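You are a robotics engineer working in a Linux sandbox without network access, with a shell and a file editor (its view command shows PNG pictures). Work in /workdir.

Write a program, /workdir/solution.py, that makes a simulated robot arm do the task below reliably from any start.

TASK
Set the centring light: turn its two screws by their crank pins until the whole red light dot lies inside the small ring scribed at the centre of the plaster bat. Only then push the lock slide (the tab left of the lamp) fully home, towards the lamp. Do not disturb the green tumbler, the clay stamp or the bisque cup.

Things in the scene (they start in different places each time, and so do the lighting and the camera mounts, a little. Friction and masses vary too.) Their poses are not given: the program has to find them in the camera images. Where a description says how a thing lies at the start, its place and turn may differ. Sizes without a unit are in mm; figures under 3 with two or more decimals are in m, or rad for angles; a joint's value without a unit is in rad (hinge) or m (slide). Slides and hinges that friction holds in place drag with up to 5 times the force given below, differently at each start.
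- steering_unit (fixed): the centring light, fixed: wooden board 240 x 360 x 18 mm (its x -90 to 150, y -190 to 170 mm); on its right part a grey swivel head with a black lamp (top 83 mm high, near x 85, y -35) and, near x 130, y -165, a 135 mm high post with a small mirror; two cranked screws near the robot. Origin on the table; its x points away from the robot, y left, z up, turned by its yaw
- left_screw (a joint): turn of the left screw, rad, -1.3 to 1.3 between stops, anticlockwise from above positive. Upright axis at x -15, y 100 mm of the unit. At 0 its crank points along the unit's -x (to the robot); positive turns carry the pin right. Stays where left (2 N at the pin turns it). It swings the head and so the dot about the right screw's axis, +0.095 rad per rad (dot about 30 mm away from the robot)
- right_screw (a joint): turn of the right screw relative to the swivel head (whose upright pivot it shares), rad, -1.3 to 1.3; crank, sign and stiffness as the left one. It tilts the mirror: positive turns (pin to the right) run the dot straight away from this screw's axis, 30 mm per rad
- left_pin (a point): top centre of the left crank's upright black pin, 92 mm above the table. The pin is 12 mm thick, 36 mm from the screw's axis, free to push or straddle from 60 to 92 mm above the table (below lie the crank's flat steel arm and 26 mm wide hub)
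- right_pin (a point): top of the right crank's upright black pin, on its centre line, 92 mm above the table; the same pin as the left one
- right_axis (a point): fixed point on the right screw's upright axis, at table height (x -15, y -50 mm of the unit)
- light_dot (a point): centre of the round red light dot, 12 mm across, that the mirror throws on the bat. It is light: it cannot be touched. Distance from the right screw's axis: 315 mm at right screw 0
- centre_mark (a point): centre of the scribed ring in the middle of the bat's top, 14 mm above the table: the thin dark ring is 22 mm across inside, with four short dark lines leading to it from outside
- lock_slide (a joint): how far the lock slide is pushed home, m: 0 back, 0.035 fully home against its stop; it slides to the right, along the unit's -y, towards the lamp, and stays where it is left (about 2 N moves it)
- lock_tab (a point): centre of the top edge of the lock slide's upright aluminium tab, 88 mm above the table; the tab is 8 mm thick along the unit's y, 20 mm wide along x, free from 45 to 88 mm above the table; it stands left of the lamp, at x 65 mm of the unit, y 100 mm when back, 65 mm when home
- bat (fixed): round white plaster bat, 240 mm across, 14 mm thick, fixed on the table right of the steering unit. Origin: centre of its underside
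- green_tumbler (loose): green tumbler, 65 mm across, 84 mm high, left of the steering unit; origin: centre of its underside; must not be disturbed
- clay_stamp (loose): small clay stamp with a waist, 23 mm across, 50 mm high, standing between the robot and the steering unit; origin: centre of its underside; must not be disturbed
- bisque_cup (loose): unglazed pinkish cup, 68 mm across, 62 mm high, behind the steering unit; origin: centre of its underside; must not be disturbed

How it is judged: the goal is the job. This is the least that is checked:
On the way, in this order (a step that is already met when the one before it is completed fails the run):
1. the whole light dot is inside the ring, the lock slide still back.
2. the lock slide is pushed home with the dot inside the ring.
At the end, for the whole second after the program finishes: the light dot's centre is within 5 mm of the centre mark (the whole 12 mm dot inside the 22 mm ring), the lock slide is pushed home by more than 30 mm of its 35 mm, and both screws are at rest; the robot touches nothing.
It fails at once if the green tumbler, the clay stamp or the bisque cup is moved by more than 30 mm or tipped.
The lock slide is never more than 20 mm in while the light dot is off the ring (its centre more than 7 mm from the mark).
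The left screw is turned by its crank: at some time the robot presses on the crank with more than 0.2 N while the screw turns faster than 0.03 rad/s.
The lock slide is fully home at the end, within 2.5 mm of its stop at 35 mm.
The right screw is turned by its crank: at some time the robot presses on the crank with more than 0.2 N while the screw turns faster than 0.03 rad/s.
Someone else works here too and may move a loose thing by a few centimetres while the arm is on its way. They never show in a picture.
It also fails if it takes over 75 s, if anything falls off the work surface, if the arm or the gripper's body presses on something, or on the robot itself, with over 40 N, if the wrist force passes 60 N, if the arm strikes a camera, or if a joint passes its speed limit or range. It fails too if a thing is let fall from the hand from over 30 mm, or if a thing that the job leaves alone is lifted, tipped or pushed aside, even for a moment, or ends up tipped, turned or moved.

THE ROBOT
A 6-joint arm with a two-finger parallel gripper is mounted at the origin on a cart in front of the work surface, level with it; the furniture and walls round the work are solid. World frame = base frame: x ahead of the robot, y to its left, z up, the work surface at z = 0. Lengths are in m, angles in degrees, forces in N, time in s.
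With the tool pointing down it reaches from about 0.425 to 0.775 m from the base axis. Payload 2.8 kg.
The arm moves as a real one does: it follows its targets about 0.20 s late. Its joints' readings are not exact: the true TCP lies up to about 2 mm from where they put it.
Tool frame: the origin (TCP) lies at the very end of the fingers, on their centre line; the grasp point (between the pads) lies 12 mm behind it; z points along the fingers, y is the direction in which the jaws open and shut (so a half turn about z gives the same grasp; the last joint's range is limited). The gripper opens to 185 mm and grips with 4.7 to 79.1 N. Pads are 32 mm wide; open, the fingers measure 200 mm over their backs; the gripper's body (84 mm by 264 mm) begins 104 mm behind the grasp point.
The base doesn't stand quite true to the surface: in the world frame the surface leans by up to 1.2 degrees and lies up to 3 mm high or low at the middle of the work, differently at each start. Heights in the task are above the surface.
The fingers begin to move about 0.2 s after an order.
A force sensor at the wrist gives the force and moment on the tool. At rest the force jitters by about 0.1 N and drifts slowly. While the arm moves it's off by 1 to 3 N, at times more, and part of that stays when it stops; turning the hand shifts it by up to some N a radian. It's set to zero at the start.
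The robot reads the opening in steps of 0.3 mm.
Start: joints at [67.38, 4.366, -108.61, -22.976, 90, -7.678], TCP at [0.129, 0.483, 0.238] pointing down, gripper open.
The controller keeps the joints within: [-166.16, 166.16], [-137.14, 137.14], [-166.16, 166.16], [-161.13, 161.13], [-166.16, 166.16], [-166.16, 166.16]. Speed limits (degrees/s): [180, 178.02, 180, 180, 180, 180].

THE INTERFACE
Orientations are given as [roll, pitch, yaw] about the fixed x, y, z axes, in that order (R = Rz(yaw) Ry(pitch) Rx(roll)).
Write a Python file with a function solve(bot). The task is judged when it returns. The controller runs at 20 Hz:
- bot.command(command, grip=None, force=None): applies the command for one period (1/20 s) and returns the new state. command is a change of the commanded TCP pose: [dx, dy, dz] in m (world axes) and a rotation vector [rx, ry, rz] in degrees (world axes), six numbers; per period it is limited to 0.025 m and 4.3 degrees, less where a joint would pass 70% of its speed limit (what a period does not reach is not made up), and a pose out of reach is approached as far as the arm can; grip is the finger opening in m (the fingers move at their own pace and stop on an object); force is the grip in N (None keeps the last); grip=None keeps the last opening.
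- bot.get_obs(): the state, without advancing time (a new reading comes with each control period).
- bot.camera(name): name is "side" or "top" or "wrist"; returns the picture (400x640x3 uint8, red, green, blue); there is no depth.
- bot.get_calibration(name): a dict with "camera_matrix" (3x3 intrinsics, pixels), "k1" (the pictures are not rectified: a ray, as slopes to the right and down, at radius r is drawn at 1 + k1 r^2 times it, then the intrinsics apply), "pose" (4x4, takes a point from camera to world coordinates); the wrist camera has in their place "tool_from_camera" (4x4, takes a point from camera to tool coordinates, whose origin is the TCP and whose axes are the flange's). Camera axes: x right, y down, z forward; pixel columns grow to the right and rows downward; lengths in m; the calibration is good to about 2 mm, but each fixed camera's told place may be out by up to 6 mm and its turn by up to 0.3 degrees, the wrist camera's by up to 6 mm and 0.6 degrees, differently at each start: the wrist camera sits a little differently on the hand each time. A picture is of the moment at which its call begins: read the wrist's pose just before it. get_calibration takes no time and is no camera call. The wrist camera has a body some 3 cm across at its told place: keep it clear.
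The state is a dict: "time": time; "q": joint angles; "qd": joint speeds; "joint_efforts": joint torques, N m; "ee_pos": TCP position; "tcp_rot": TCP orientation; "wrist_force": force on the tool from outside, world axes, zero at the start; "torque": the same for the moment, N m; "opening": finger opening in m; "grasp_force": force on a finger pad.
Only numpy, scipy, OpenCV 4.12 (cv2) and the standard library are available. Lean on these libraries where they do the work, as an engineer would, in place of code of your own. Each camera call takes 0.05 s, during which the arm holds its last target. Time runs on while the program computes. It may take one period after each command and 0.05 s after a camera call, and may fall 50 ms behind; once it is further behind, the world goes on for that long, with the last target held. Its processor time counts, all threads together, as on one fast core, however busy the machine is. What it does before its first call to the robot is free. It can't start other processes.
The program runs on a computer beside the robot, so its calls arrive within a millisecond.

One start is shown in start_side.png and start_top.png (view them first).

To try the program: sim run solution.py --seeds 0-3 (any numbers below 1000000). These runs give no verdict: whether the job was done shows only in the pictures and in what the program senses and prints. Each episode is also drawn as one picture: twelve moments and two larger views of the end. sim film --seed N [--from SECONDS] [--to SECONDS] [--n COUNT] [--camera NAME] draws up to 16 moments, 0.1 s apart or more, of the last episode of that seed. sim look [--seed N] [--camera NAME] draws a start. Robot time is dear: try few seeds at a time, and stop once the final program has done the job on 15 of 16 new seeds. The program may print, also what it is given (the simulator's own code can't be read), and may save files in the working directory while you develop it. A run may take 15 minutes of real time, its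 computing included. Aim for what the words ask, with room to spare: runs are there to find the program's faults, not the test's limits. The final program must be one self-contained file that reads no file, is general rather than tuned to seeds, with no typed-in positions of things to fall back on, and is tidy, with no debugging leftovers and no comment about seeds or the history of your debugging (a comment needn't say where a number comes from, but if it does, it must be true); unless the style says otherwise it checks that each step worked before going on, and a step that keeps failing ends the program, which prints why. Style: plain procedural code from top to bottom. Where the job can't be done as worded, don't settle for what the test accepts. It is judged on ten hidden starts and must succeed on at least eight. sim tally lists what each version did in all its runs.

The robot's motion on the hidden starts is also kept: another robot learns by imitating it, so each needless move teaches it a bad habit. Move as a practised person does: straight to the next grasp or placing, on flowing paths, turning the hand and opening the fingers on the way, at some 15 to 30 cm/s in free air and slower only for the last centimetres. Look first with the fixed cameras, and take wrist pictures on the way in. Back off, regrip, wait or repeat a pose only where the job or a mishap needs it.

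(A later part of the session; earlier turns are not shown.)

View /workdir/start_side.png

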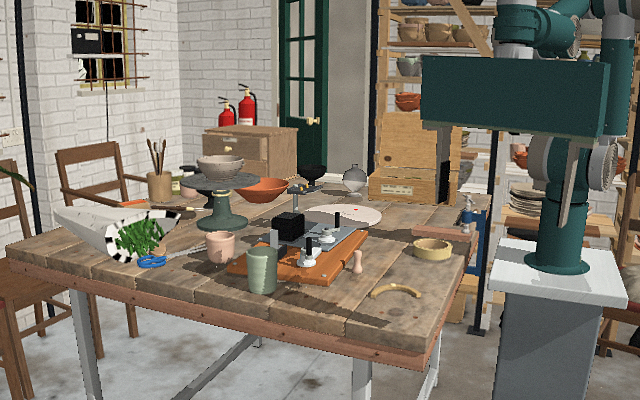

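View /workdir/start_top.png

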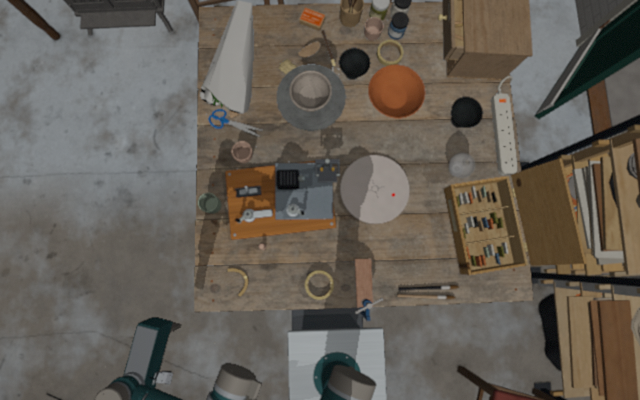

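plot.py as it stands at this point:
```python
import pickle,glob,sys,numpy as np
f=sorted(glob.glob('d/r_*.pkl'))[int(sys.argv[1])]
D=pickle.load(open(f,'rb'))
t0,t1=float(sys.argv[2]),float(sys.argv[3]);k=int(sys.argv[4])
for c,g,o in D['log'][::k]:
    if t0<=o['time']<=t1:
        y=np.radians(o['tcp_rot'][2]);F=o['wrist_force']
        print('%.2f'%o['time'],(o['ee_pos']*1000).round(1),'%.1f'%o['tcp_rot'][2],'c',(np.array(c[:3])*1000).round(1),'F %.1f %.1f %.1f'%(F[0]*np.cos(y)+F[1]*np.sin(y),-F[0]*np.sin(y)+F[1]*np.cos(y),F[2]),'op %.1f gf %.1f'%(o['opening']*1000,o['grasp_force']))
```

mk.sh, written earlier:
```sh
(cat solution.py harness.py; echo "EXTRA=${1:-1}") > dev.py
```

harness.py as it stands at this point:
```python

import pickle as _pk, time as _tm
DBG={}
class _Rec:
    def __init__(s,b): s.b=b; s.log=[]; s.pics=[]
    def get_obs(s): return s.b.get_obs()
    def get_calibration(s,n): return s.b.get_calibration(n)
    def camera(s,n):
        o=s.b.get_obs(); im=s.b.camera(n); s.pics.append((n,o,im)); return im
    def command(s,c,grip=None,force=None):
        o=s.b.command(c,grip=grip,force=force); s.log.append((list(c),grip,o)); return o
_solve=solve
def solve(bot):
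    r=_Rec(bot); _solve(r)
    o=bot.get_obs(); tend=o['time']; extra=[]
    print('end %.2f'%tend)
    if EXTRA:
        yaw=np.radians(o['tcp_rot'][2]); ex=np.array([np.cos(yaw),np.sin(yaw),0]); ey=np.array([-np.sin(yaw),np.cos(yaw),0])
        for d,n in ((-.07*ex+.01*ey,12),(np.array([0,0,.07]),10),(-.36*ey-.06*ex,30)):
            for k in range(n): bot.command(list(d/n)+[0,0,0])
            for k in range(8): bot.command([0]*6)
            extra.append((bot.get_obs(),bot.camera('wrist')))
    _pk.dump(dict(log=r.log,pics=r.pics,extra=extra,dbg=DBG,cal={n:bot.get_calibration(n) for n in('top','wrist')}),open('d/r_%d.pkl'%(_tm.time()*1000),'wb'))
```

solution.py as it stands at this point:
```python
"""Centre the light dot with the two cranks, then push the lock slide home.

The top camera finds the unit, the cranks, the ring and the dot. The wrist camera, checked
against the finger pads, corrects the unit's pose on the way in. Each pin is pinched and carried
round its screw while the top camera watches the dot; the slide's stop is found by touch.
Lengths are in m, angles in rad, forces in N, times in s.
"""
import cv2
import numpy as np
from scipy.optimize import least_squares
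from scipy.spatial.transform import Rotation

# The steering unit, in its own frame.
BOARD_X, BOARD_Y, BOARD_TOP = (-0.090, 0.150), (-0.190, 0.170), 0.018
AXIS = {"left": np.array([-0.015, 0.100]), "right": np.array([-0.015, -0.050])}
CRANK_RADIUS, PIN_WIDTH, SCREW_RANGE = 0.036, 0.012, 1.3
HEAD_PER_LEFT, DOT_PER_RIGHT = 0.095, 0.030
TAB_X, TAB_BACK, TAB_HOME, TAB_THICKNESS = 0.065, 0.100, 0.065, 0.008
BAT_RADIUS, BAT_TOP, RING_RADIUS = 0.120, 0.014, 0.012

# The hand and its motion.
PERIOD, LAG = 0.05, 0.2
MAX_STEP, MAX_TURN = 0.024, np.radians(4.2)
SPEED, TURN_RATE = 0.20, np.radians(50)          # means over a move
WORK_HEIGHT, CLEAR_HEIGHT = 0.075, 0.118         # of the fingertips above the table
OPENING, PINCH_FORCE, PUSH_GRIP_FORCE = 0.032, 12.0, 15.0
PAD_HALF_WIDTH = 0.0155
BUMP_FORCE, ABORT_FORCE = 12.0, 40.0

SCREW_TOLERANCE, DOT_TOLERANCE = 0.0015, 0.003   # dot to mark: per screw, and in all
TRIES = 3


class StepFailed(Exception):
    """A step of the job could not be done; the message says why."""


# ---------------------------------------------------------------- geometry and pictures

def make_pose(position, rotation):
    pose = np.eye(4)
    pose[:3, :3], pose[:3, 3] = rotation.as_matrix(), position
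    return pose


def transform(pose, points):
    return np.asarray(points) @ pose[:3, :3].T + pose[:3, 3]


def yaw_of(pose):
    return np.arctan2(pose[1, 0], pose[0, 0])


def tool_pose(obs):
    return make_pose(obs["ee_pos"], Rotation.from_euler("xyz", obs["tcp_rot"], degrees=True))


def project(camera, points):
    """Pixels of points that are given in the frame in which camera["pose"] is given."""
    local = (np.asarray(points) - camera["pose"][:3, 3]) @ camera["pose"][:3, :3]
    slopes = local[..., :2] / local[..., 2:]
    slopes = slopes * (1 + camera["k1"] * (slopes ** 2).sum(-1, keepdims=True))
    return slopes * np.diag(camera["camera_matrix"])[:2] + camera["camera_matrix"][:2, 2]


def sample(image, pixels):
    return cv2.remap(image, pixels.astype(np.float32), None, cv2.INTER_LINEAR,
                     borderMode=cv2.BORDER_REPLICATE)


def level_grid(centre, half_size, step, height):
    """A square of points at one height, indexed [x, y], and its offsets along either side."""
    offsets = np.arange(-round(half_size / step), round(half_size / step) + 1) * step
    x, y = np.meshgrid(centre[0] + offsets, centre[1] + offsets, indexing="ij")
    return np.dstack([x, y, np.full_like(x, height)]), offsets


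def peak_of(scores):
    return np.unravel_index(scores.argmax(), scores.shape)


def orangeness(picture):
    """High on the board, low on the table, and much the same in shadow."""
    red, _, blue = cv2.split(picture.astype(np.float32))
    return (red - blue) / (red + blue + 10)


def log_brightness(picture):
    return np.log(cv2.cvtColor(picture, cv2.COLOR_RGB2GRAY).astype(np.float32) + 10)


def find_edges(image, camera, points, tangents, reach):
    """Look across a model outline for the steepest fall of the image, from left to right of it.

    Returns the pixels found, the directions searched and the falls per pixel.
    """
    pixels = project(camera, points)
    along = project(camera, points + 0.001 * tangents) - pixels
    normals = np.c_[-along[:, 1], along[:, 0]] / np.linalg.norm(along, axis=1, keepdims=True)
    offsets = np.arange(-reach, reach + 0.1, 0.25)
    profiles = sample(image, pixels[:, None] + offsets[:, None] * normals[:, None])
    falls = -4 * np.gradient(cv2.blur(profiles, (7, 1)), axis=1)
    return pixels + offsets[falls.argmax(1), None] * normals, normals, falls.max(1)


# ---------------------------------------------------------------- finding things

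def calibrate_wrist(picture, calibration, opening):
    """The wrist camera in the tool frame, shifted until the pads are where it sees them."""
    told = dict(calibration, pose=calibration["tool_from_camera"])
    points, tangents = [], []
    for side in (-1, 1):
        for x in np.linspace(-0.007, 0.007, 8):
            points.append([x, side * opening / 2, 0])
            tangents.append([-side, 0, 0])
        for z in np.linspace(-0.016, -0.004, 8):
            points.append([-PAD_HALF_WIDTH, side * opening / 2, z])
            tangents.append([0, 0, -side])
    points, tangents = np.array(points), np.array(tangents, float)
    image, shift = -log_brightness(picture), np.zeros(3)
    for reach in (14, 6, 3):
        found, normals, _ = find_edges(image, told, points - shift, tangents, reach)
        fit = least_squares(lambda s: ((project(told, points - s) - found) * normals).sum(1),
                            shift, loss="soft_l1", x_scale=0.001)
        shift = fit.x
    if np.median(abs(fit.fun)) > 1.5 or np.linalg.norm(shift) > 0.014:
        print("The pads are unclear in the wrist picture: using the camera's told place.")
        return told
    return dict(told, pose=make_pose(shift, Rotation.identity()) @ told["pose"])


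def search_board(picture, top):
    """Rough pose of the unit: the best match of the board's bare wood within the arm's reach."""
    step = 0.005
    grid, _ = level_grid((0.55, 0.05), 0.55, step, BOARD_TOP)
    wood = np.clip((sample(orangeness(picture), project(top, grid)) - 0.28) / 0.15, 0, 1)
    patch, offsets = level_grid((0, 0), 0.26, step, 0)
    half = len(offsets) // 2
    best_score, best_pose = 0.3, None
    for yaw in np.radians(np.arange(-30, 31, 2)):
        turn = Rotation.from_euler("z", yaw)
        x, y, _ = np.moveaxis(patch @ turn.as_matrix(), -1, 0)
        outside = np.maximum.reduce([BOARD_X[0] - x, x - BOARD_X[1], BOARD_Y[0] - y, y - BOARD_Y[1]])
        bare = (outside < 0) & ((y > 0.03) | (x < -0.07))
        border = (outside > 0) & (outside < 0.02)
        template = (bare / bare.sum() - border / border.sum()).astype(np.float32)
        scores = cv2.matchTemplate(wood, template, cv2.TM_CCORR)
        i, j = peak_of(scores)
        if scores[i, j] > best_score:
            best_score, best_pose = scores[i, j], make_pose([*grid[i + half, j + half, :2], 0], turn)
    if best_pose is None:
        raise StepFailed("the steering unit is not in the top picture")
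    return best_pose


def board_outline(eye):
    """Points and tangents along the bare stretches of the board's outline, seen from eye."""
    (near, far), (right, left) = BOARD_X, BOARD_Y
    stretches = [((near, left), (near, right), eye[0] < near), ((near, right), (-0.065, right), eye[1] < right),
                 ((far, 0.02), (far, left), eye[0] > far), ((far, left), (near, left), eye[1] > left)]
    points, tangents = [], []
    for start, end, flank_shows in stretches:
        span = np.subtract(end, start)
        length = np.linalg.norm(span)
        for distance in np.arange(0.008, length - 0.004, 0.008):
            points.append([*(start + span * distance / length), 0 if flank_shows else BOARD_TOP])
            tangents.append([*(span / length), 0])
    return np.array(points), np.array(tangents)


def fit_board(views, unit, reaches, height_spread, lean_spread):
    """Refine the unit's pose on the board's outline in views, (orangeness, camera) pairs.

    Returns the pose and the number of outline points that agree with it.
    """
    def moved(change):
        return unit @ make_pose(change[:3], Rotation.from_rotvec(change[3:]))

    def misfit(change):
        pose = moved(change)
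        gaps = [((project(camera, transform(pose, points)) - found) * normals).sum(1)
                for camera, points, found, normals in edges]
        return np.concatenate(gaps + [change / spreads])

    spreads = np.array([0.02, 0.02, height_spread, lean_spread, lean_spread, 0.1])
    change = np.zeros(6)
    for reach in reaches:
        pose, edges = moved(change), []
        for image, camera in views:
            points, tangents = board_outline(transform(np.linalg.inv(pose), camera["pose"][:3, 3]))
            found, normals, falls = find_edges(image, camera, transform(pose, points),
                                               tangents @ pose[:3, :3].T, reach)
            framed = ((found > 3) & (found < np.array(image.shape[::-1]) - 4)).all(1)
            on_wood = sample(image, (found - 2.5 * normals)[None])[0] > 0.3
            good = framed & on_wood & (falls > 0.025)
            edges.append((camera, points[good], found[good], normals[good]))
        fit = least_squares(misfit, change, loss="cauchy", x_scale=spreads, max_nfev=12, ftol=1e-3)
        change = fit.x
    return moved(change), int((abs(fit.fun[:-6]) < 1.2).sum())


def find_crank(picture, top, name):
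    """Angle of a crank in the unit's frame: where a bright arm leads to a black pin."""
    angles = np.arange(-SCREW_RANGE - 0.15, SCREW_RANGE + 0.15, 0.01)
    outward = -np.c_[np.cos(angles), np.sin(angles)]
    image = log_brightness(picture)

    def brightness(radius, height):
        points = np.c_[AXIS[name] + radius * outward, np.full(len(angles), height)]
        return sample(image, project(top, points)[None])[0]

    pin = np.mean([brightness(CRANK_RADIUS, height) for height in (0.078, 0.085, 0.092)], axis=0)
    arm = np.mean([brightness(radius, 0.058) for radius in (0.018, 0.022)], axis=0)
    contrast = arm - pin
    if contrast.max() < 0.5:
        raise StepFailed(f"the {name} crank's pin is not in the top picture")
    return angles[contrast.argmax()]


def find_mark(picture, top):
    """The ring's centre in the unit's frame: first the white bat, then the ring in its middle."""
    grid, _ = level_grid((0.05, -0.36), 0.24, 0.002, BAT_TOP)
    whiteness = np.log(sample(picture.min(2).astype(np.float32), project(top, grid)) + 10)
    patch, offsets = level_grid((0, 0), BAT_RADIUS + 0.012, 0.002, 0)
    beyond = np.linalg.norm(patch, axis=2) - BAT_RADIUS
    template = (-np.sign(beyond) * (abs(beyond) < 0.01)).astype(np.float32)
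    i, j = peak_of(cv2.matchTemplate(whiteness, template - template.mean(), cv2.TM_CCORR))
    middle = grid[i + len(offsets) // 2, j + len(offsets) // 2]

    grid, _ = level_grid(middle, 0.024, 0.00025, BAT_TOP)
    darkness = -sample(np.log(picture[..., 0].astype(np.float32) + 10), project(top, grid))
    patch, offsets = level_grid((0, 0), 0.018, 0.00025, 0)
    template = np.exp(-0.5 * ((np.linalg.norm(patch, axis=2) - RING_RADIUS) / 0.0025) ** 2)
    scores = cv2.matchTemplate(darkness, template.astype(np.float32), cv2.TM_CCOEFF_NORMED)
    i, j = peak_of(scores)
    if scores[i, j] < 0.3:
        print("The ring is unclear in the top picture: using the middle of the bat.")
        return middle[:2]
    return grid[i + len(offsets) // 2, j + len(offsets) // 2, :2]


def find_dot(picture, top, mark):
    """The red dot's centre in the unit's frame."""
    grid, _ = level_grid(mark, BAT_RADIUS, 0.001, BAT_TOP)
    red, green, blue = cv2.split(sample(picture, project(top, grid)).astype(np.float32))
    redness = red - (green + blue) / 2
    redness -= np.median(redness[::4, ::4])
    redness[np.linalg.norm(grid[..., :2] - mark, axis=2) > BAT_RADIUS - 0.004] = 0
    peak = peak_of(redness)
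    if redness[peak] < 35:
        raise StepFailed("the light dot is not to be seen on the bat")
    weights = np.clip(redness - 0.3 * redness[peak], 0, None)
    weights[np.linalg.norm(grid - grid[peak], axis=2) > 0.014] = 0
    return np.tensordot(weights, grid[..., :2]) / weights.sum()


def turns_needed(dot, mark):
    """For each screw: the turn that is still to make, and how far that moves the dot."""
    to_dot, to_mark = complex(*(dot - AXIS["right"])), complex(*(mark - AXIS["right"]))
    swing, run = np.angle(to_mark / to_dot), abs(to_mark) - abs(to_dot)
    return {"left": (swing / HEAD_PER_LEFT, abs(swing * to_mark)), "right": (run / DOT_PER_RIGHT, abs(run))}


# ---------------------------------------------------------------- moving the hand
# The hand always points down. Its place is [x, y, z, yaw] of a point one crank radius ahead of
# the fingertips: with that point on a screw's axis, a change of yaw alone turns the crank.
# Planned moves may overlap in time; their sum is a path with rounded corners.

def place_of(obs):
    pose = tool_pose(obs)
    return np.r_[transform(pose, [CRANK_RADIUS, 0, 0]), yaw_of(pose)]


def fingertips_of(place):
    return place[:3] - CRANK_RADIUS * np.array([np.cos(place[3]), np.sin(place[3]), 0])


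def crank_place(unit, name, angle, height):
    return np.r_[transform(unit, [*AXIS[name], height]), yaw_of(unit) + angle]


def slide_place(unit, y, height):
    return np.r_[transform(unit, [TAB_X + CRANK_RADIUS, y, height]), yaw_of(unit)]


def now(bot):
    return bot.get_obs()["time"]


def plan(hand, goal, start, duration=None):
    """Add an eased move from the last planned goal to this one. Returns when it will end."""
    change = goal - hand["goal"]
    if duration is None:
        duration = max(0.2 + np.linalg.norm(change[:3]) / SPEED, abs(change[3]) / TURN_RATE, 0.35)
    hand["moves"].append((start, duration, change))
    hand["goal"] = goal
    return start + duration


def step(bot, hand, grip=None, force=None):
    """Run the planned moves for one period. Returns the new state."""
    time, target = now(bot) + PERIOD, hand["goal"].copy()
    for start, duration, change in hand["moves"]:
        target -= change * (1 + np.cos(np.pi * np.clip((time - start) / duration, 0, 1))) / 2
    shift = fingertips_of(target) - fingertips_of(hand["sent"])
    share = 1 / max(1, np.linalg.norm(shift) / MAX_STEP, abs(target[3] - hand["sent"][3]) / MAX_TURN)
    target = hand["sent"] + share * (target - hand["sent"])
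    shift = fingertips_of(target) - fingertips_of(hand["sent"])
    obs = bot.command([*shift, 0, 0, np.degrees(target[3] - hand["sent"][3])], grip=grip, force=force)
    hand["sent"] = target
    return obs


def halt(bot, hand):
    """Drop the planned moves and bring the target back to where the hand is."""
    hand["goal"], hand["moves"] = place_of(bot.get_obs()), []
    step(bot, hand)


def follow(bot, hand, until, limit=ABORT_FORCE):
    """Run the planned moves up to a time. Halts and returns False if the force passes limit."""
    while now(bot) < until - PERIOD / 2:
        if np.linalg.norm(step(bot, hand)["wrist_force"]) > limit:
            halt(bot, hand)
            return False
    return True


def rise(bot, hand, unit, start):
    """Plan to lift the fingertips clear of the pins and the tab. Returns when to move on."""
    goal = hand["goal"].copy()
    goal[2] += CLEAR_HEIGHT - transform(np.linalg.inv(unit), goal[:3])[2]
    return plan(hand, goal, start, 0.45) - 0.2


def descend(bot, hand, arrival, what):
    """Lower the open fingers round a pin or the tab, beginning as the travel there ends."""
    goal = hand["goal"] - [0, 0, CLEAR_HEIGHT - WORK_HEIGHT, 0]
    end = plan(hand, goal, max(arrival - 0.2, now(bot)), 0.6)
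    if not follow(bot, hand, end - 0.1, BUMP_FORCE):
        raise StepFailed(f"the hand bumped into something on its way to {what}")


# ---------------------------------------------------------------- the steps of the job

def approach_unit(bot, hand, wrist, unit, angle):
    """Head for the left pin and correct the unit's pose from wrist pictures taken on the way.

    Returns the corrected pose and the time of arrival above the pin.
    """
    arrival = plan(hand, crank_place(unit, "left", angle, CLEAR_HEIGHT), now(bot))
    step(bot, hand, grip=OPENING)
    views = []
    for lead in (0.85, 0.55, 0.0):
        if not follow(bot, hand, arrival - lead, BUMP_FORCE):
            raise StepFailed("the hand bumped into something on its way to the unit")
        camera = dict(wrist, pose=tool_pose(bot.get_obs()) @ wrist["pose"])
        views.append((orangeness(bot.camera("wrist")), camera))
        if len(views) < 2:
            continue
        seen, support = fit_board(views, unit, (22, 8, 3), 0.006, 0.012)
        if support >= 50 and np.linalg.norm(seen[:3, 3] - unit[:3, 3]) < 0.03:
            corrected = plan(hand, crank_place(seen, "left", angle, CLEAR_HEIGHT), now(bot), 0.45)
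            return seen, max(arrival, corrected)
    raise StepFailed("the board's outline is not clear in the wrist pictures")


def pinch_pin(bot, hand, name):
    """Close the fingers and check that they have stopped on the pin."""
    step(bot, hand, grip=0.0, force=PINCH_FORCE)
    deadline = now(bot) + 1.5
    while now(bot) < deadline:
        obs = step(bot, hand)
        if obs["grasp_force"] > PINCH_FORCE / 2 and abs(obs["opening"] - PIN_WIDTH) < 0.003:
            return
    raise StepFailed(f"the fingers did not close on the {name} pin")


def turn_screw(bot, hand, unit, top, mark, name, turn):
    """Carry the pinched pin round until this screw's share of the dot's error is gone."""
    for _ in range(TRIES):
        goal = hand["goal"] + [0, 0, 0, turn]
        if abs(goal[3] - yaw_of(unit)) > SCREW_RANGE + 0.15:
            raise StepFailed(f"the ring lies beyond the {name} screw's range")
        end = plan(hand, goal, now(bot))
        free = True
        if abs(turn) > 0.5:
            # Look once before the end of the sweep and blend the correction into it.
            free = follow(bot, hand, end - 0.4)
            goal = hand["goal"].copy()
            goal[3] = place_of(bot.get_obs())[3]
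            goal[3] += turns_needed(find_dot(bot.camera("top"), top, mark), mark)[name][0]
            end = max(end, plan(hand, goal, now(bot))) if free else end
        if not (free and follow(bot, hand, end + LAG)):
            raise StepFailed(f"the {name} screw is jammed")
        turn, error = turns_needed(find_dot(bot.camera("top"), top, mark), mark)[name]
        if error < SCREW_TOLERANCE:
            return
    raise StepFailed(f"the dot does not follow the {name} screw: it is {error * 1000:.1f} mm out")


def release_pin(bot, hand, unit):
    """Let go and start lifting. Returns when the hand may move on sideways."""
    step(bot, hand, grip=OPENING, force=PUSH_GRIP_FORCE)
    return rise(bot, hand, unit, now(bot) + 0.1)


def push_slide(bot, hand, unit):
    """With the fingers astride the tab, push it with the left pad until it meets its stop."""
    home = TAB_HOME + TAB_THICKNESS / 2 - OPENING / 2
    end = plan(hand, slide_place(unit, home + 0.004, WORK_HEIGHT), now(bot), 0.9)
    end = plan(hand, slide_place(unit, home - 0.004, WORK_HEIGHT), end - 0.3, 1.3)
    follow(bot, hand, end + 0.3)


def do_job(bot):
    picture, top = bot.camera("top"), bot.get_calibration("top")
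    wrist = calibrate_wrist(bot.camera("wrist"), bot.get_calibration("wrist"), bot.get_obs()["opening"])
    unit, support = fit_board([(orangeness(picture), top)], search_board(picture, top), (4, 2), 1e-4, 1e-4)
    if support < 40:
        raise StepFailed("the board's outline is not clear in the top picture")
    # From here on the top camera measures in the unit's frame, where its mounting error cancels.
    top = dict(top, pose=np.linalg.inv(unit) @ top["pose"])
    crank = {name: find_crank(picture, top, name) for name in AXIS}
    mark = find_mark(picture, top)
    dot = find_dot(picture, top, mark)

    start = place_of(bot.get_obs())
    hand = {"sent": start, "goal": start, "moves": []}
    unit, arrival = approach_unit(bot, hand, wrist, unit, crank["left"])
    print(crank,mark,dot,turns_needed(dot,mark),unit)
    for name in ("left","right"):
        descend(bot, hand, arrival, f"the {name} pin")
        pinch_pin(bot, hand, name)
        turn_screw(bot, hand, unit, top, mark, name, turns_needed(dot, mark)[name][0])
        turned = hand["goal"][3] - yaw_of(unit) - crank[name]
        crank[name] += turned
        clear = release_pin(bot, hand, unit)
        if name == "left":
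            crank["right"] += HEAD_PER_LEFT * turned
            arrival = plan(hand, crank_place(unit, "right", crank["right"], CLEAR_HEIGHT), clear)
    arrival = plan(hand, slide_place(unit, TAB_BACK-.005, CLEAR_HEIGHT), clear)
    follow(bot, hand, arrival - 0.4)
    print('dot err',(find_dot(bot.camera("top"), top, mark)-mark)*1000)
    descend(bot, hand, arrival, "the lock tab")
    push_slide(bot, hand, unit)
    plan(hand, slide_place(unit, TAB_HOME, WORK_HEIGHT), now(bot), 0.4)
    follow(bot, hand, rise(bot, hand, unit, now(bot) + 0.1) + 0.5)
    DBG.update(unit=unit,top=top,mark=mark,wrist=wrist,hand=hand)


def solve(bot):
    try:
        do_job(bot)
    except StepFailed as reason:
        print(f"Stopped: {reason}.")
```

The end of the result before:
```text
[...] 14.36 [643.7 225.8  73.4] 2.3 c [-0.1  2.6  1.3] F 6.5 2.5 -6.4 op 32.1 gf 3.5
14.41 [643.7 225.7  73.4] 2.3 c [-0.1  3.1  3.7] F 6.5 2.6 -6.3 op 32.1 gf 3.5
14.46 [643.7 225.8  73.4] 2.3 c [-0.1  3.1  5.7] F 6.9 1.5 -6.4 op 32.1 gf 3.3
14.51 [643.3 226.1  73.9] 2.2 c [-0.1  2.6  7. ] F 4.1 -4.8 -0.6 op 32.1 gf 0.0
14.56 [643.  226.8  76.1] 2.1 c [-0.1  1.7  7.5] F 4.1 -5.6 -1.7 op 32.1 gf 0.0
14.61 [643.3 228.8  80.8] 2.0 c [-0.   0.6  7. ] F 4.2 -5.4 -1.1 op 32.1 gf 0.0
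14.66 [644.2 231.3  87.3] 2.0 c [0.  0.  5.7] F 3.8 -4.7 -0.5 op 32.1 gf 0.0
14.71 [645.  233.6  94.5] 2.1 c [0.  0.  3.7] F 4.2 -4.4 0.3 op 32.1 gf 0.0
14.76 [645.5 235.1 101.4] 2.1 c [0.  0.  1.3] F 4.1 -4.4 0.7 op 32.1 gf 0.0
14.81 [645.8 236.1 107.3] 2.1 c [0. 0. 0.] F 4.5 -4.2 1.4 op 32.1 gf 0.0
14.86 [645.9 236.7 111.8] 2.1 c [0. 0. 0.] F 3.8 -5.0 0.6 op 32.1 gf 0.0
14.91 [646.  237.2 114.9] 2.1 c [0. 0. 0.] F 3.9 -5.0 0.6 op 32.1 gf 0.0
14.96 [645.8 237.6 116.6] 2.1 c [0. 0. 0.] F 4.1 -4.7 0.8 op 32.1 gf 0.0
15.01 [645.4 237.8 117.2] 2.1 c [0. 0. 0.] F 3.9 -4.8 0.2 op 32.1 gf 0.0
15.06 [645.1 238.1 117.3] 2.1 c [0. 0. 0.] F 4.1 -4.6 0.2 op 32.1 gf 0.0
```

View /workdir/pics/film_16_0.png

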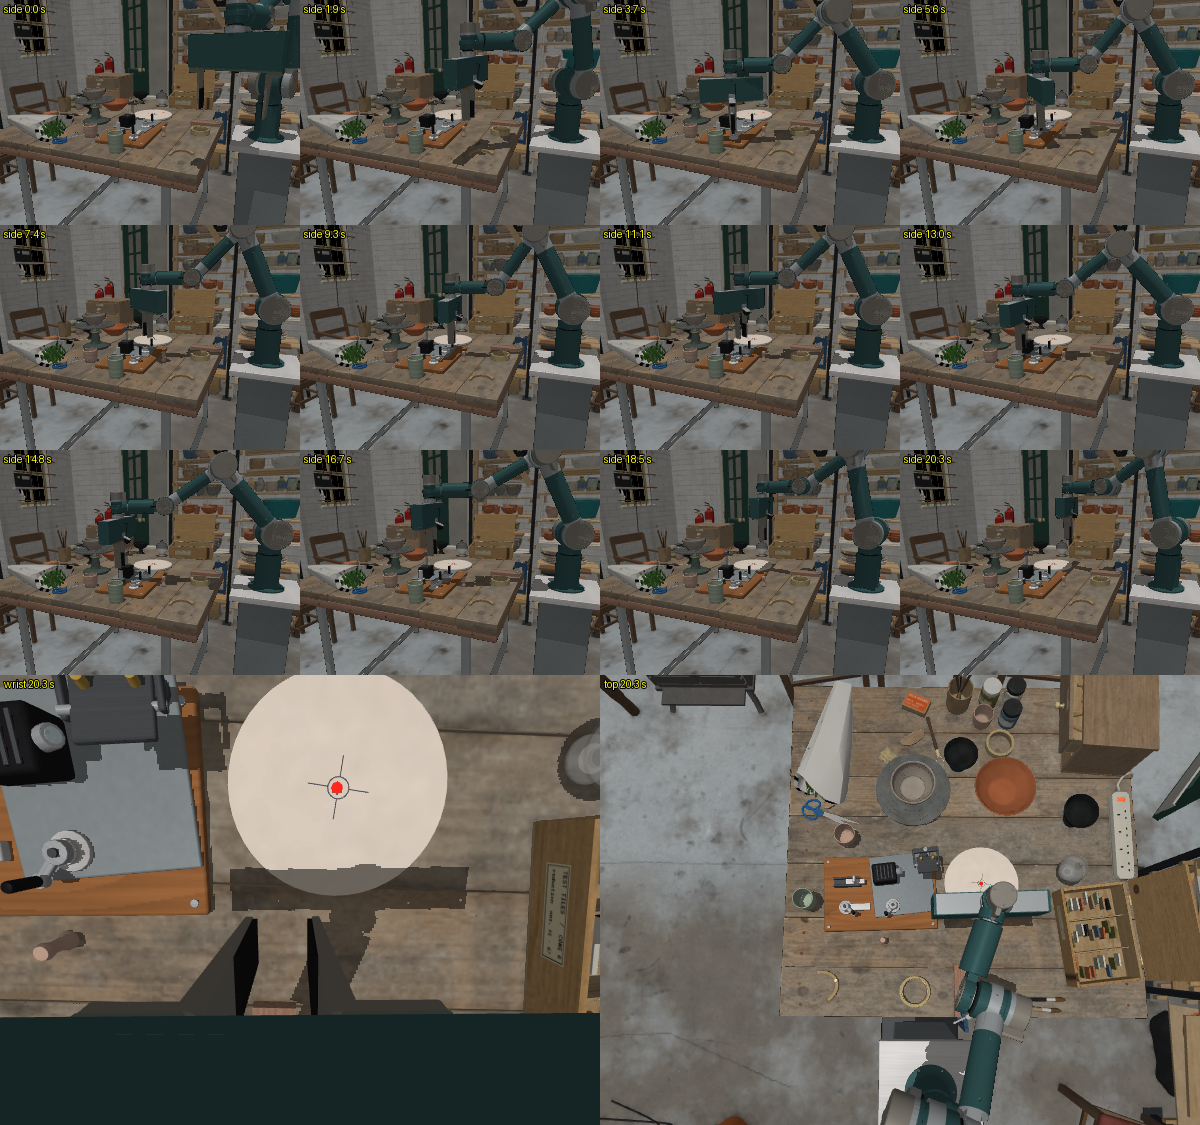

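```bash
cd /workdir; python3 - <<'E'
s=open('solution.py').read()
s=s.replace('''OPENING, PINCH_FORCE, PUSH_GRIP_FORCE = 0.032, 12.0, 15.0
PAD_HALF_WIDTH = 0.0155
BUMP_FORCE, ABORT_FORCE = 12.0, 40.0
''','''OPENING, PINCH_FORCE = 0.034, 8.0
PAD_HALF_WIDTH, FINGER_THICKNESS = 0.0155, 0.009
BUMP_FORCE = 10.0                                # upward, on the way down
STOP_FORCE = 7.0                                 # over the slide's drag
ABORT_FORCE = 40.0
''').replace("TRIES = 3\n","TRIES, TRIMS = 3, 5\n")
i=s.index('def halt(')
s=s[:i]+'''def halt(bot, hand):
    """Drop the planned moves and bring the target back to where the hand is."""
    hand["goal"], hand["moves"] = place_of(bot.get_obs()), []
    step(bot, hand)


def follow(bot, hand, until, direction=(0, 0, 0), limit=np.inf):
    """Run the planned moves up to a time.

    Halts early and returns True if the force on the hand along direction passes limit.
    """
    while now(bot) < until - PERIOD / 2:
        force = step(bot, hand)["wrist_force"]
        if np.linalg.norm(force) > ABORT_FORCE:
            raise StepFailed("the hand met an unexpected force")
        if force @ direction > limit:
            halt(bot, hand)
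            return True
    return False


def rise(bot, hand):
    """Lift the fingertips clear of the pins and the tab, until it is time to move on sideways."""
    end = plan(hand, hand["goal"] + [0, 0, CLEAR_HEIGHT - WORK_HEIGHT, 0], now(bot) + 0.1, 0.45)
    follow(bot, hand, end - 0.2)


def descend(bot, hand, arrival, what):
    """Lower the fingertips to working height, beginning just before the travel ends."""
    follow(bot, hand, arrival - 0.2)
    end = plan(hand, hand["goal"] - [0, 0, CLEAR_HEIGHT - WORK_HEIGHT, 0], now(bot), 0.6)
    if follow(bot, hand, end - 0.1, (0, 0, 1), BUMP_FORCE):
        raise StepFailed(f"the fingers came down on something at {what}")


# ---------------------------------------------------------------- the steps of the job

def survey(bot):
    """From the top camera: the unit's pose, the camera in the unit's frame, cranks, mark and dot."""
    picture, top = bot.camera("top"), bot.get_calibration("top")
    unit, support = fit_board([(orangeness(picture), top)], search_board(picture, top), (4, 2), 1e-4, 1e-4)
    if support < 40:
        raise StepFailed("the board's outline is not clear in the top picture")
    # Measured in the unit's frame, the top camera's mounting error cancels.
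    top = dict(top, pose=np.linalg.inv(unit) @ top["pose"])
    cranks = {name: find_crank(picture, top, name) for name in AXIS}
    mark = find_mark(picture, top)
    return unit, top, cranks, mark, find_dot(picture, top, mark)


def approach_unit(bot, hand, wrist, unit, angle):
    """Head for the left pin and correct the unit's pose from wrist pictures taken on the way.

    Returns the corrected pose and the time of arrival above the pin.
    """
    arrival = plan(hand, crank_place(unit, "left", angle, CLEAR_HEIGHT), now(bot))
    step(bot, hand, grip=OPENING, force=PINCH_FORCE)
    views = []
    for lead in (0.85, 0.55, 0.0):
        follow(bot, hand, arrival - lead)
        camera = dict(wrist, pose=tool_pose(bot.get_obs()) @ wrist["pose"])
        views.append((orangeness(bot.camera("wrist")), camera))
        if len(views) < 2:
            continue
        seen, support = fit_board(views, unit, (22, 8, 3), 0.006, 0.012)
        if support >= 50 and np.linalg.norm(seen[:3, 3] - unit[:3, 3]) < 0.03:
            corrected = plan(hand, crank_place(seen, "left", angle, CLEAR_HEIGHT), now(bot), 0.45)
            return seen, max(arrival, corrected)
    raise StepFailed("the board's outline is not clear in the wrist pictures")


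def pinch_pin(bot, hand, name):
    """Close the fingers and check that they have stopped on the pin."""
    deadline = now(bot) + 1.5
    while now(bot) < deadline:
        obs = step(bot, hand, grip=0.0)
        if obs["grasp_force"] > PINCH_FORCE / 4 and abs(obs["opening"] - PIN_WIDTH) < 0.003:
            return
    raise StepFailed(f"the fingers did not close on the {name} pin")


def turn_screw(bot, hand, unit, top, mark, name, turn):
    """Carry the pinched pin round until this screw's share of the dot's error is gone."""
    for _ in range(1 + TRIMS):
        goal = hand["goal"] + [0, 0, 0, turn]
        if abs(goal[3] - yaw_of(unit)) > SCREW_RANGE + 0.2:
            raise StepFailed(f"the ring lies beyond the {name} screw's range")
        end = plan(hand, goal, now(bot))
        if abs(turn) > 0.4:
            # Look once before the sweep ends and blend the correction into it.
            follow(bot, hand, end - 0.3)
            yaw = place_of(bot.get_obs())[3]
            rest, _ = turns_needed(find_dot(bot.camera("top"), top, mark), mark)[name]
            correction = np.clip(yaw + rest - goal[3], -0.2, 0.2)
            end = plan(hand, goal + [0, 0, 0, correction], now(bot))
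        follow(bot, hand, end + LAG)
        turn, error = turns_needed(find_dot(bot.camera("top"), top, mark), mark)[name]
        if error < SCREW_TOLERANCE:
            return
    raise StepFailed(f"the dot does not follow the {name} screw: it is {error * 1000:.1f} mm out")


def check_dot(bot, top, mark):
    """Make sure that the dot is well inside the ring. Returns its distance from the mark."""
    error = np.linalg.norm(find_dot(bot.camera("top"), top, mark) - mark)
    if error > DOT_TOLERANCE:
        raise StepFailed(f"the dot is {error * 1000:.1f} mm from the mark")
    return error


def push_slide(bot, hand, unit):
    """Push the tab with the shut fingers until the force rises at its stop, then ease off."""
    home, left = TAB_HOME + TAB_THICKNESS / 2 + FINGER_THICKNESS, unit[:3, 1]
    unloaded = bot.get_obs()["wrist_force"] @ left
    end = plan(hand, slide_place(unit, home + 0.003, WORK_HEIGHT), now(bot), 0.9)
    creep_end = plan(hand, slide_place(unit, home - 0.016, WORK_HEIGHT), end - 0.45, 1.7)
    stopped = follow(bot, hand, end - 0.05, left, unloaded + ABORT_FORCE / 2)
    if not stopped:
        stopped = follow(bot, hand, creep_end + LAG, left, bot.get_obs()["wrist_force"] @ left + STOP_FORCE)
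    short = transform(np.linalg.inv(unit), bot.get_obs()["ee_pos"])[1] - home
    if not stopped or abs(short) > 0.006:
        raise StepFailed("the lock slide's stop was not felt where it should be")
    plan(hand, slide_place(unit, home + short + 0.006, WORK_HEIGHT), now(bot), 0.3)


def do_job(bot, hand, wrist):
    unit, top, cranks, mark, dot = survey(bot)
    turns = turns_needed(dot, mark)
    unit, arrival = approach_unit(bot, hand, wrist, unit, cranks["left"])

    # The left screw swings the dot sideways.
    descend(bot, hand, arrival, "the left pin")
    pinch_pin(bot, hand, "left")
    turn_screw(bot, hand, unit, top, mark, "left", turns["left"][0])
    step(bot, hand, grip=OPENING)
    rise(bot, hand)

    # The right crank has swung with the head; it runs the dot in or out.
    angle = cranks["right"] + HEAD_PER_LEFT * turns["left"][0]
    arrival = plan(hand, crank_place(unit, "right", angle, CLEAR_HEIGHT), now(bot))
    descend(bot, hand, arrival, "the right pin")
    pinch_pin(bot, hand, "right")
    turn_screw(bot, hand, unit, top, mark, "right", turns["right"][0])
    step(bot, hand, grip=OPENING)
    rise(bot, hand)

    # Shut the fingers on the way to the tab, and lock only if the dot has stayed in the ring.
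    beside_tab = TAB_BACK + TAB_THICKNESS / 2 + FINGER_THICKNESS + 0.008
    arrival = plan(hand, slide_place(unit, beside_tab, CLEAR_HEIGHT), now(bot))
    follow(bot, hand, arrival - 0.6)
    step(bot, hand, grip=0.0)
    follow(bot, hand, arrival - 0.3)
    check_dot(bot, top, mark)
    descend(bot, hand, arrival, "the lock tab")
    push_slide(bot, hand, unit)
    rise(bot, hand)
    follow(bot, hand, now(bot) + 0.2 + LAG)
    print(f"Locked, with the dot {check_dot(bot, top, mark) * 1000:.1f} mm from the mark.")


def let_go(bot, hand):
    """After a failed step: stop, open the fingers and lift them clear of everything."""
    halt(bot, hand)
    step(bot, hand, grip=max(bot.get_obs()["opening"], OPENING) if bot.get_obs()["opening"] > 0.003 else None)
    goal = hand["goal"].copy()
    goal[2] = max(goal[2], CLEAR_HEIGHT + 0.02)
    end = plan(hand, goal, now(bot) + LAG)
    while now(bot) < end:
        step(bot, hand)


def solve(bot):
    obs = bot.get_obs()
    start = place_of(obs)
    hand = {"sent": start, "goal": start, "moves": []}
    wrist = calibrate_wrist(bot.camera("wrist"), bot.get_calibration("wrist"), obs["opening"])
    for attempt in range(TRIES):
        try:
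            if attempt > 0:
                # Out of the top camera's way, to look afresh.
                follow(bot, hand, plan(hand, start, now(bot)))
            do_job(bot, hand, wrist)
            return
        except StepFailed as reason:
            print(f"Try {attempt + 1} failed: {reason}.")
            let_go(bot, hand)
    print("Giving up: the light is not set and locked.")
'''
s=s.replace('''    step(bot, hand, grip=max(bot.get_obs()["opening"], OPENING) if bot.get_obs()["opening"] > 0.003 else None)
''','''    if bot.get_obs()["opening"] > PIN_WIDTH / 2:
        step(bot, hand, grip=OPENING)
''').replace("stop, open the fingers and lift them clear","stop, release any pin and lift the fingers clear")
open('solution.py','w').write(s)
h=open('harness.py').read()
h=h.replace("_solve=solve",'''_fb=fit_board
def fit_board(v,u,*a):
    r=_fb(v,u,*a); DBG['unit']=r[0]
    if len(v)>1: print('wristfit',r[1],((r[0]-u)[:3,3]*1000).round(1),np.degrees(Rotation.from_matrix(u[:3,:3].T@r[0][:3,:3]).as_rotvec()).round(2),'unit',r[0][:2,3].round(3),round(np.degrees(yaw_of(r[0]))))
    return r
_tn=turns_needed
def turns_needed(d,m):
    r=_tn(d,m); DBG.setdefault('tn',[]).append('%.2f/%.2f'%(r['left'][0],r['right'][0])); return r
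_h=halt
def halt(b,h):
    print('halt at unit y %.1f'%(1000*transform(np.linalg.inv(DBG['unit']),b.get_obs()['ee_pos'])[1])); _h(b,h)
_solve=solve''').replace("print('end %.2f'%tend)","print('end %.2f'%tend,*DBG.get('tn',[]))")
open('harness.py','w').write(h)
E
rm d/r_*; sh mk.sh; sim run dev.py --seeds 0-3
cat > ev.py <<'E'
import pickle,glob,sys
from solution import *
fs=sorted(glob.glob('d/r_*.pkl'))[-int(sys.argv[1]):]; out=[]
for f in fs:
    D=pickle.load(open(f,'rb')); u=D['dbg']['unit']
    im=D['extra'][2][1].astype(np.float32); red=im[...,0]-im[...,1]-30; red[(red<40)|(im[...,0]<170)|(abs(im[...,1]-im[...,2])>25)]=0
    y,x=peak_of(cv2.blur(red,(9,9))); c=cv2.resize(im[y-25:y+25,x-25:x+25],None,fx=8,fy=8,interpolation=cv2.INTER_CUBIC)
    g=c[...,0]; w=np.clip(c[...,0]-c[...,1]-60,0,30); Y,X=np.mgrid[:400,:400]; d=np.array([(w*X).sum(),(w*Y).sum()])/w.sum()
    best=(-1,)
    for R in range(64,90,2):
        yy,xx=np.mgrid[-100:101,-100:101]; r=np.hypot(xx,yy)
        s=cv2.matchTemplate(-g,np.exp(-.5*((r-R)/6)**2).astype(np.float32),cv2.TM_CCOEFF_NORMED); i,j=peak_of(s)
        if s[i,j]>best[0]: best=(s[i,j],np.array([j+100,i+100]),R)
    err=(d-best[1])*12/best[2]
    print(u[:2,3].round(3),'dot err mm',err.round(1),round(np.linalg.norm(err),1))
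    t=cv2.resize(D['extra'][0][1][60:210,230:380],(400,400),interpolation=cv2.INTER_CUBIC)
    out.append(np.vstack([c.clip(0,255).astype(np.uint8),t])[...,::-1])
while len(out)%4: out.append(out[0]*0)
a=np.vstack([np.hstack(out[i:i+4]) for i in range(0,len(out),4)]); cv2.imwrite('a.png',a if len(out)<9 else cv2.resize(a,None,fx=.6,fy=.6,interpolation=cv2.INTER_AREA))
E
python3 ev.py 4; python3 plot.py -1 10 17 1
```

View /workdir/a.png

```text
seed 0: ran (20.06 s, 0.06 s of it while the program computed)
  peaks (forces smoothed over 0.04 s; joint_speed as a share of its limit): {'wrist_N': 23.21, 'joint_speed': 0.45}
  printed:
    wristfit 119 [-3.5  1.3 -0.7] [ 0.36 -0.11  0.2 ] unit [0.582 0.171] 2
    halt at unit y 74.0
    Locked, with the dot 2.1 mm from the mark.
    end 14.81 2.07/-1.45 0.27/-1.46 -0.02/-1.45 -0.06/-0.36 -0.07/0.02
seed 1: ran (18.26 s, 0.06 s of it while the program computed)
  peaks (forces smoothed over 0.04 s; joint_speed as a share of its limit): {'wrist_N': 18.34, 'joint_speed': 0.44}
  printed:
    wristfit 122 [ 5.3 -5.6 -0.4] [-0.88  0.01 -0.16] unit [0.585 0.135] 1
    halt at unit y 74.7
    Locked, with the dot 0.5 mm from the mark.
    end 13.01 1.00/-1.08 0.53/-1.07 -0.01/-1.08 -0.02/-0.28 -0.02/-0.00
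seed 2: ran (18.97 s, 0.07 s of it while the program computed)
  peaks (forces smoothed over 0.04 s; joint_speed as a share of its limit): {'wrist_N': 19.14, 'joint_speed': 0.45}
  printed:
    wristfit 126 [-6.2 -5.   7.7] [ 0.42 -0.11 -0.62] unit [0.519 0.194] 12
    halt at unit y 79.0
    Locked, with the dot 0.6 mm from the mark.
    end 13.72 1.65/-1.46 0.22/-1.46 0.02/-1.46 0.02/-0.53 0.01/-0.02
seed 3: ran (20.32 s, 0.07 s of it while the program computed)
  peaks (forces smoothed over 0.04 s; joint_speed as a share of its limit): {'wrist_N': 23.44, 'joint_speed': 0.56}
  printed:
    wristfit 130 [ 0.7  7.8 -8.3] [ 0.73 -0.52 -0.4 ] unit [0.518 0.198] 0
    halt at unit y 75.7
    Locked, with the dot 1.7 mm from the mark.
    end 15.07 1.10/-1.49 0.41/-1.49 -0.02/-1.48 -0.03/-0.28 -0.04/0.07 -0.03/0.12 -0.04/-0.03
seed 0 drawn, picture: /workdir/pics/film_20_0.png
seed 1 drawn, picture: /workdir/pics/film_20_1.png
seed 2 drawn, picture: /workdir/pics/film_20_2.png
seed 3 drawn, picture: /workdir/pics/film_20_3.png
4 run
[0.585 0.135] dot err mm [ 0.5 -0.2] 0.5
[0.582 0.171] dot err mm [-1.5 -1.6] 2.2
[0.518 0.198] dot err mm [ 1.3 -1.3] 1.9
[0.519 0.194] dot err mm [ 0.3 -0.5] 0.6
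10.02 [480.1 153.5  88.2] -24.7 c [0.3 0.7 7. ] F -2.1 -1.1 -0.5 op 33.4 gf 0.0
10.07 [480.5 153.9  94. ] -24.6 c [0.8 2.1 5.7] F -1.5 -1.8 0.3 op 33.7 gf 0.0
10.12 [481.2 154.3 100.4] -24.6 c [1.4 3.4 3.8] F -1.3 -2.0 -0.5 op 34.0 gf 0.0
10.17 [482.  155.4 106.9] -24.5 c [1.9 4.7 1.3] F -1.2 -2.0 0.6 op 34.0 gf 0.0
10.22 [483.3 157.1 112.9] -24.2 c [2.4 5.9 0.1] F -1.4 -2.2 0.9 op 34.0 gf 0.0
10.27 [484.8 159.9 117.5] -23.6 c [2.9 7.  0.1] F -1.1 -2.5 1.2 op 34.0 gf 0.0
10.32 [486.5 163.6 120.7] -22.7 c [3.4 7.9 0.1] F -0.8 -2.0 -0.2 op 34.0 gf 0.0
10.37 [488.6 168.8 123.4] -21.7 c [3.7 8.8 0.1] F -1.7 -2.6 0.4 op 34.0 gf 0.0
10.42 [491.4 174.9 125.6] -20.4 c [4.1 9.5 0.1] F -2.0 -2.3 0.9 op 34.0 gf 0.0
10.47 [494.4 181.8 126.8] -18.9 c [ 4.4 10.1  0.1] F -2.0 -1.9 0.4 op 34.0 gf 0.0
10.52 [497.7 189.6 127.3] -17.2 c [ 4.6 10.4  0.1] F -1.3 -1.2 0.0 op 34.0 gf 0.0
10.57 [501.3 198.2 127.4] -15.3 c [ 4.8 10.7  0.1] F -1.6 -1.4 -0.6 op 34.0 gf 0.0
10.62 [505.3 207.4 127.5] -13.3 c [ 4.9 10.7  0.1] F -1.2 -1.1 -0.4 op 34.0 gf 0.0
10.67 [509.6 217.1 127.6] -11.2 c [ 4.9 10.6  0.1] F -1.3 -1.1 -0.9 op 34.0 gf 0.0
10.72 [514.2 227.2 127.7] -9.1 c [ 4.8 10.3  0.1] F -1.5 -0.2 0.2 op 34.0 gf 0.0
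10.77 [518.9 237.5 127.8] -6.9 c [4.6 9.8 0.1] F -1.2 -0.7 -0.2 op 34.0 gf 0.0
10.82 [523.6 247.8 127.9] -4.6 c [4.4 9.2 0.1] F -1.4 -1.5 0.6 op 34.0 gf 0.0
10.87 [528.3 258.  128. ] -2.5 c [4.1 8.5 0.1] F -1.5 -1.3 0.4 op 30.0 gf 0.0
10.92 [532.9 267.9 128.1] -0.3 c [3.7 7.6 0.1] F -1.5 -0.6 1.0 op 22.5 gf 0.0
11.02 [541.4 285.9 128.3] 3.4 c [ 5.8 12.   0.1] F -1.1 0.4 0.4 op 5.3 gf 0.0
11.07 [544.6 293.  128.2] 4.9 c [ 2.1  4.2 -0.7] F -2.2 -1.0 0.9 op 1.9 gf 0.0
11.12 [547.8 299.9 128.1] 6.5 c [ 1.4  2.9 -2.1] F -2.4 0.0 0.1 op 0.6 gf 0.0
11.17 [551.1 306.5 128.1] 7.9 c [ 0.8  1.6 -3.4] F -1.5 0.3 0.4 op 0.6 gf 0.0
11.22 [554.1 312.2 127.7] 9.0 c [ 0.1  0.3 -4.5] F -0.8 0.3 1.2 op 0.6 gf 0.0
11.27 [556.2 316.6 126.2] 9.9 c [ 0.   0.  -5.2] F -0.7 0.3 0.9 op 0.6 gf 0.0
11.32 [556.9 319.4 123.1] 10.5 c [ 0.   0.  -5.6] F -1.1 0.1 1.4 op 0.6 gf 0.0
11.37 [556.7 321.  118.6] 10.9 c [ 0.   0.  -5.6] F -1.6 -0.8 -0.0 op 0.6 gf 0.0
11.42 [557.5 322.4 114.4] 11.2 c [ 0.   0.  -5.2] F -1.1 -0.4 0.1 op 0.6 gf 0.0
11.47 [559.2 323.8 110.8] 11.4 c [ 0.   0.  -4.5] F -0.8 -0.5 0.6 op 0.6 gf 0.0
11.52 [560.3 324.6 106.7] 11.5 c [ 0.   0.  -3.4] F -0.6 -0.4 0.4 op 0.6 gf 0.0
11.57 [560.3 324.9 101.6] 11.6 c [ 0.1 -0.3 -2.2] F -0.9 -0.6 0.1 op 0.6 gf 0.0
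11.62 [559.6 324.8  96.4] 11.6 c [ 0.2 -0.9 -0.7] F -0.9 -0.3 -0.8 op 0.6 gf 0.0
11.67 [559.  324.5  91.9] 11.7 c [ 0.3 -1.4 -0. ] F -1.2 -0.5 -1.0 op 0.6 gf 0.0
11.72 [558.5 324.3  88.7] 11.7 c [ 0.4 -1.9 -0. ] F -1.0 -0.3 -0.4 op 0.6 gf 0.0
11.77 [558.2 324.2  86.8] 11.8 c [ 0.5 -2.4 -0. ] F -1.2 -0.3 -0.2 op 0.6 gf 0.0
11.82 [558.  324.1  85.9] 11.9 c [ 0.6 -2.8 -0. ] F -1.3 -0.0 0.0 op 0.6 gf 0.0
11.87 [558.2 323.3  85.5] 12.0 c [ 0.6 -3.1 -0. ] F -1.1 -0.1 0.5 op 0.6 gf 0.0
11.92 [558.6 321.5  84.9] 12.0 c [ 0.7 -3.3 -0. ] F -1.2 0.1 0.6 op 0.6 gf 0.0
11.97 [559.  318.9  84. ] 12.0 c [ 0.7 -3.4 -0. ] F -1.1 0.2 0.7 op 0.6 gf 0.0
12.02 [559.5 315.8  82.9] 11.9 c [ 0.7 -3.4 -0. ] F -1.4 -0.1 -0.3 op 0.6 gf 0.0
12.07 [560.  312.3  82.1] 11.9 c [ 0.7 -3.4 -0. ] F -1.1 -0.3 -0.5 op 0.6 gf 0.0
12.12 [560.4 310.1  82.1] 11.9 c [ 0.7 -3.3 -0. ] F -0.1 6.3 -3.1 op 0.6 gf 3.1
12.17 [560.9 307.1  82.2] 11.9 c [ 0.6 -3.  -0. ] F 1.4 6.3 -5.4 op 0.6 gf 3.1
12.22 [561.6 303.9  82.2] 11.9 c [ 0.6 -2.7 -0. ] F 1.5 5.6 -4.7 op 0.6 gf 3.1
12.27 [562.2 300.7  82.2] 11.9 c [ 0.5 -2.4 -0. ] F 1.4 5.3 -4.7 op 0.6 gf 3.1
12.32 [562.9 297.7  82.2] 11.9 c [ 0.4 -1.9 -0. ] F 1.2 5.7 -4.7 op 0.6 gf 3.1
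12.37 [563.5 294.8  82.2] 11.9 c [ 0.3 -1.4 -0. ] F 1.1 6.0 -5.2 op 0.6 gf 3.0
12.42 [564.1 292.3  82.2] 11.9 c [ 0.2 -0.9 -0. ] F 1.4 5.8 -5.0 op 0.6 gf 3.0
12.47 [564.5 290.1  82.1] 11.9 c [ 0.1 -0.7 -0. ] F 1.4 5.1 -5.3 op 0.6 gf 3.0
12.52 [564.9 288.4  82.2] 11.9 c [ 0.1 -0.7 -0. ] F 1.3 4.9 -5.0 op 0.6 gf 3.0
12.57 [565.2 287.   82.1] 11.9 c [ 0.2 -0.8 -0. ] F 1.6 5.4 -5.3 op 0.6 gf 2.9
12.62 [565.4 285.8  82.1] 11.9 c [ 0.2 -0.8 -0. ] F 1.5 5.2 -5.0 op 0.6 gf 2.9
12.67 [565.6 284.8  82.1] 11.9 c [ 0.2 -0.8 -0. ] F 1.4 5.4 -5.1 op 0.6 gf 2.9
12.72 [565.8 284.   82.1] 11.9 c [ 0.2 -0.8 -0. ] F 1.9 7.2 -5.3 op 0.6 gf 4.0
12.77 [565.7 283.9  82.1] 11.9 c [ 0.2 -0.9 -0. ] F 2.9 9.7 -6.5 op 0.6 gf 4.9
12.82 [565.7 283.8  82.1] 11.9 c [ 0.2 -0.9 -0. ] F 3.8 11.6 -7.5 op 0.6 gf 5.8
12.87 [565.7 283.6  82.2] 12.0 c [ 0.2 -0.9 -0. ] F 4.7 13.6 -8.1 op 0.6 gf 6.7
12.92 [565.6 283.5  82.2] 12.0 c [-2.9  7.9 -1.3] F 5.5 15.0 -9.2 op 0.3 gf 7.5
12.97 [565.6 283.6  82.2] 12.0 c [-0.   0.4  0.1] F 5.8 14.9 -9.1 op 0.3 gf 7.3
13.02 [565.7 283.5  82.2] 12.0 c [-0.   1.1  0.3] F 5.4 13.9 -10.2 op 0.3 gf 7.1
13.07 [565.6 283.9  82.3] 12.1 c [-0.   1.5  1.7] F 4.3 9.3 -7.3 op 0.6 gf 4.8
13.12 [565.4 284.1  82.3] 12.0 c [-0.   1.5  4.1] F 3.5 6.0 -4.0 op 0.6 gf 3.2
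13.17 [565.3 284.2  82.3] 11.9 c [-0.   1.1  6. ] F 2.5 3.5 -1.6 op 0.6 gf 2.0
13.22 [564.8 284.3  82.7] 11.9 c [-0.   0.4  7.1] F -0.1 1.0 -1.7 op 0.6 gf 0.8
13.27 [564.  284.3  84.4] 11.7 c [0.  0.  7.5] F -1.3 -0.0 -1.8 op 0.6 gf 0.0
13.32 [564.  284.9  88.8] 11.7 c [0. 0. 7.] F -1.0 -0.3 -1.6 op 0.6 gf 0.0
13.37 [564.8 286.1  95.3] 11.7 c [0.  0.  5.7] F -1.0 -0.3 -0.7 op 0.6 gf 0.0
13.42 [565.5 287.  102.4] 11.7 c [0.  0.  3.7] F -1.4 -0.5 0.1 op 0.6 gf 0.0
13.47 [566.1 287.6 109.2] 11.7 c [0.  0.  1.3] F -1.0 -0.4 0.7 op 0.6 gf 0.0
13.52 [566.5 288.  115.1] 11.7 c [0. 0. 0.] F -1.2 -0.5 0.8 op 0.6 gf 0.0
13.57 [566.7 288.3 119.7] 11.6 c [0. 0. 0.] F -1.4 -0.3 0.7 op 0.6 gf 0.0
13.62 [566.8 288.5 122.9] 11.6 c [0. 0. 0.] F -1.1 -1.0 1.2 op 0.6 gf 0.0
13.67 [566.6 288.8 124.7] 11.7 c [0. 0. 0.] F -1.1 -0.7 0.6 op 0.6 gf 0.0
```

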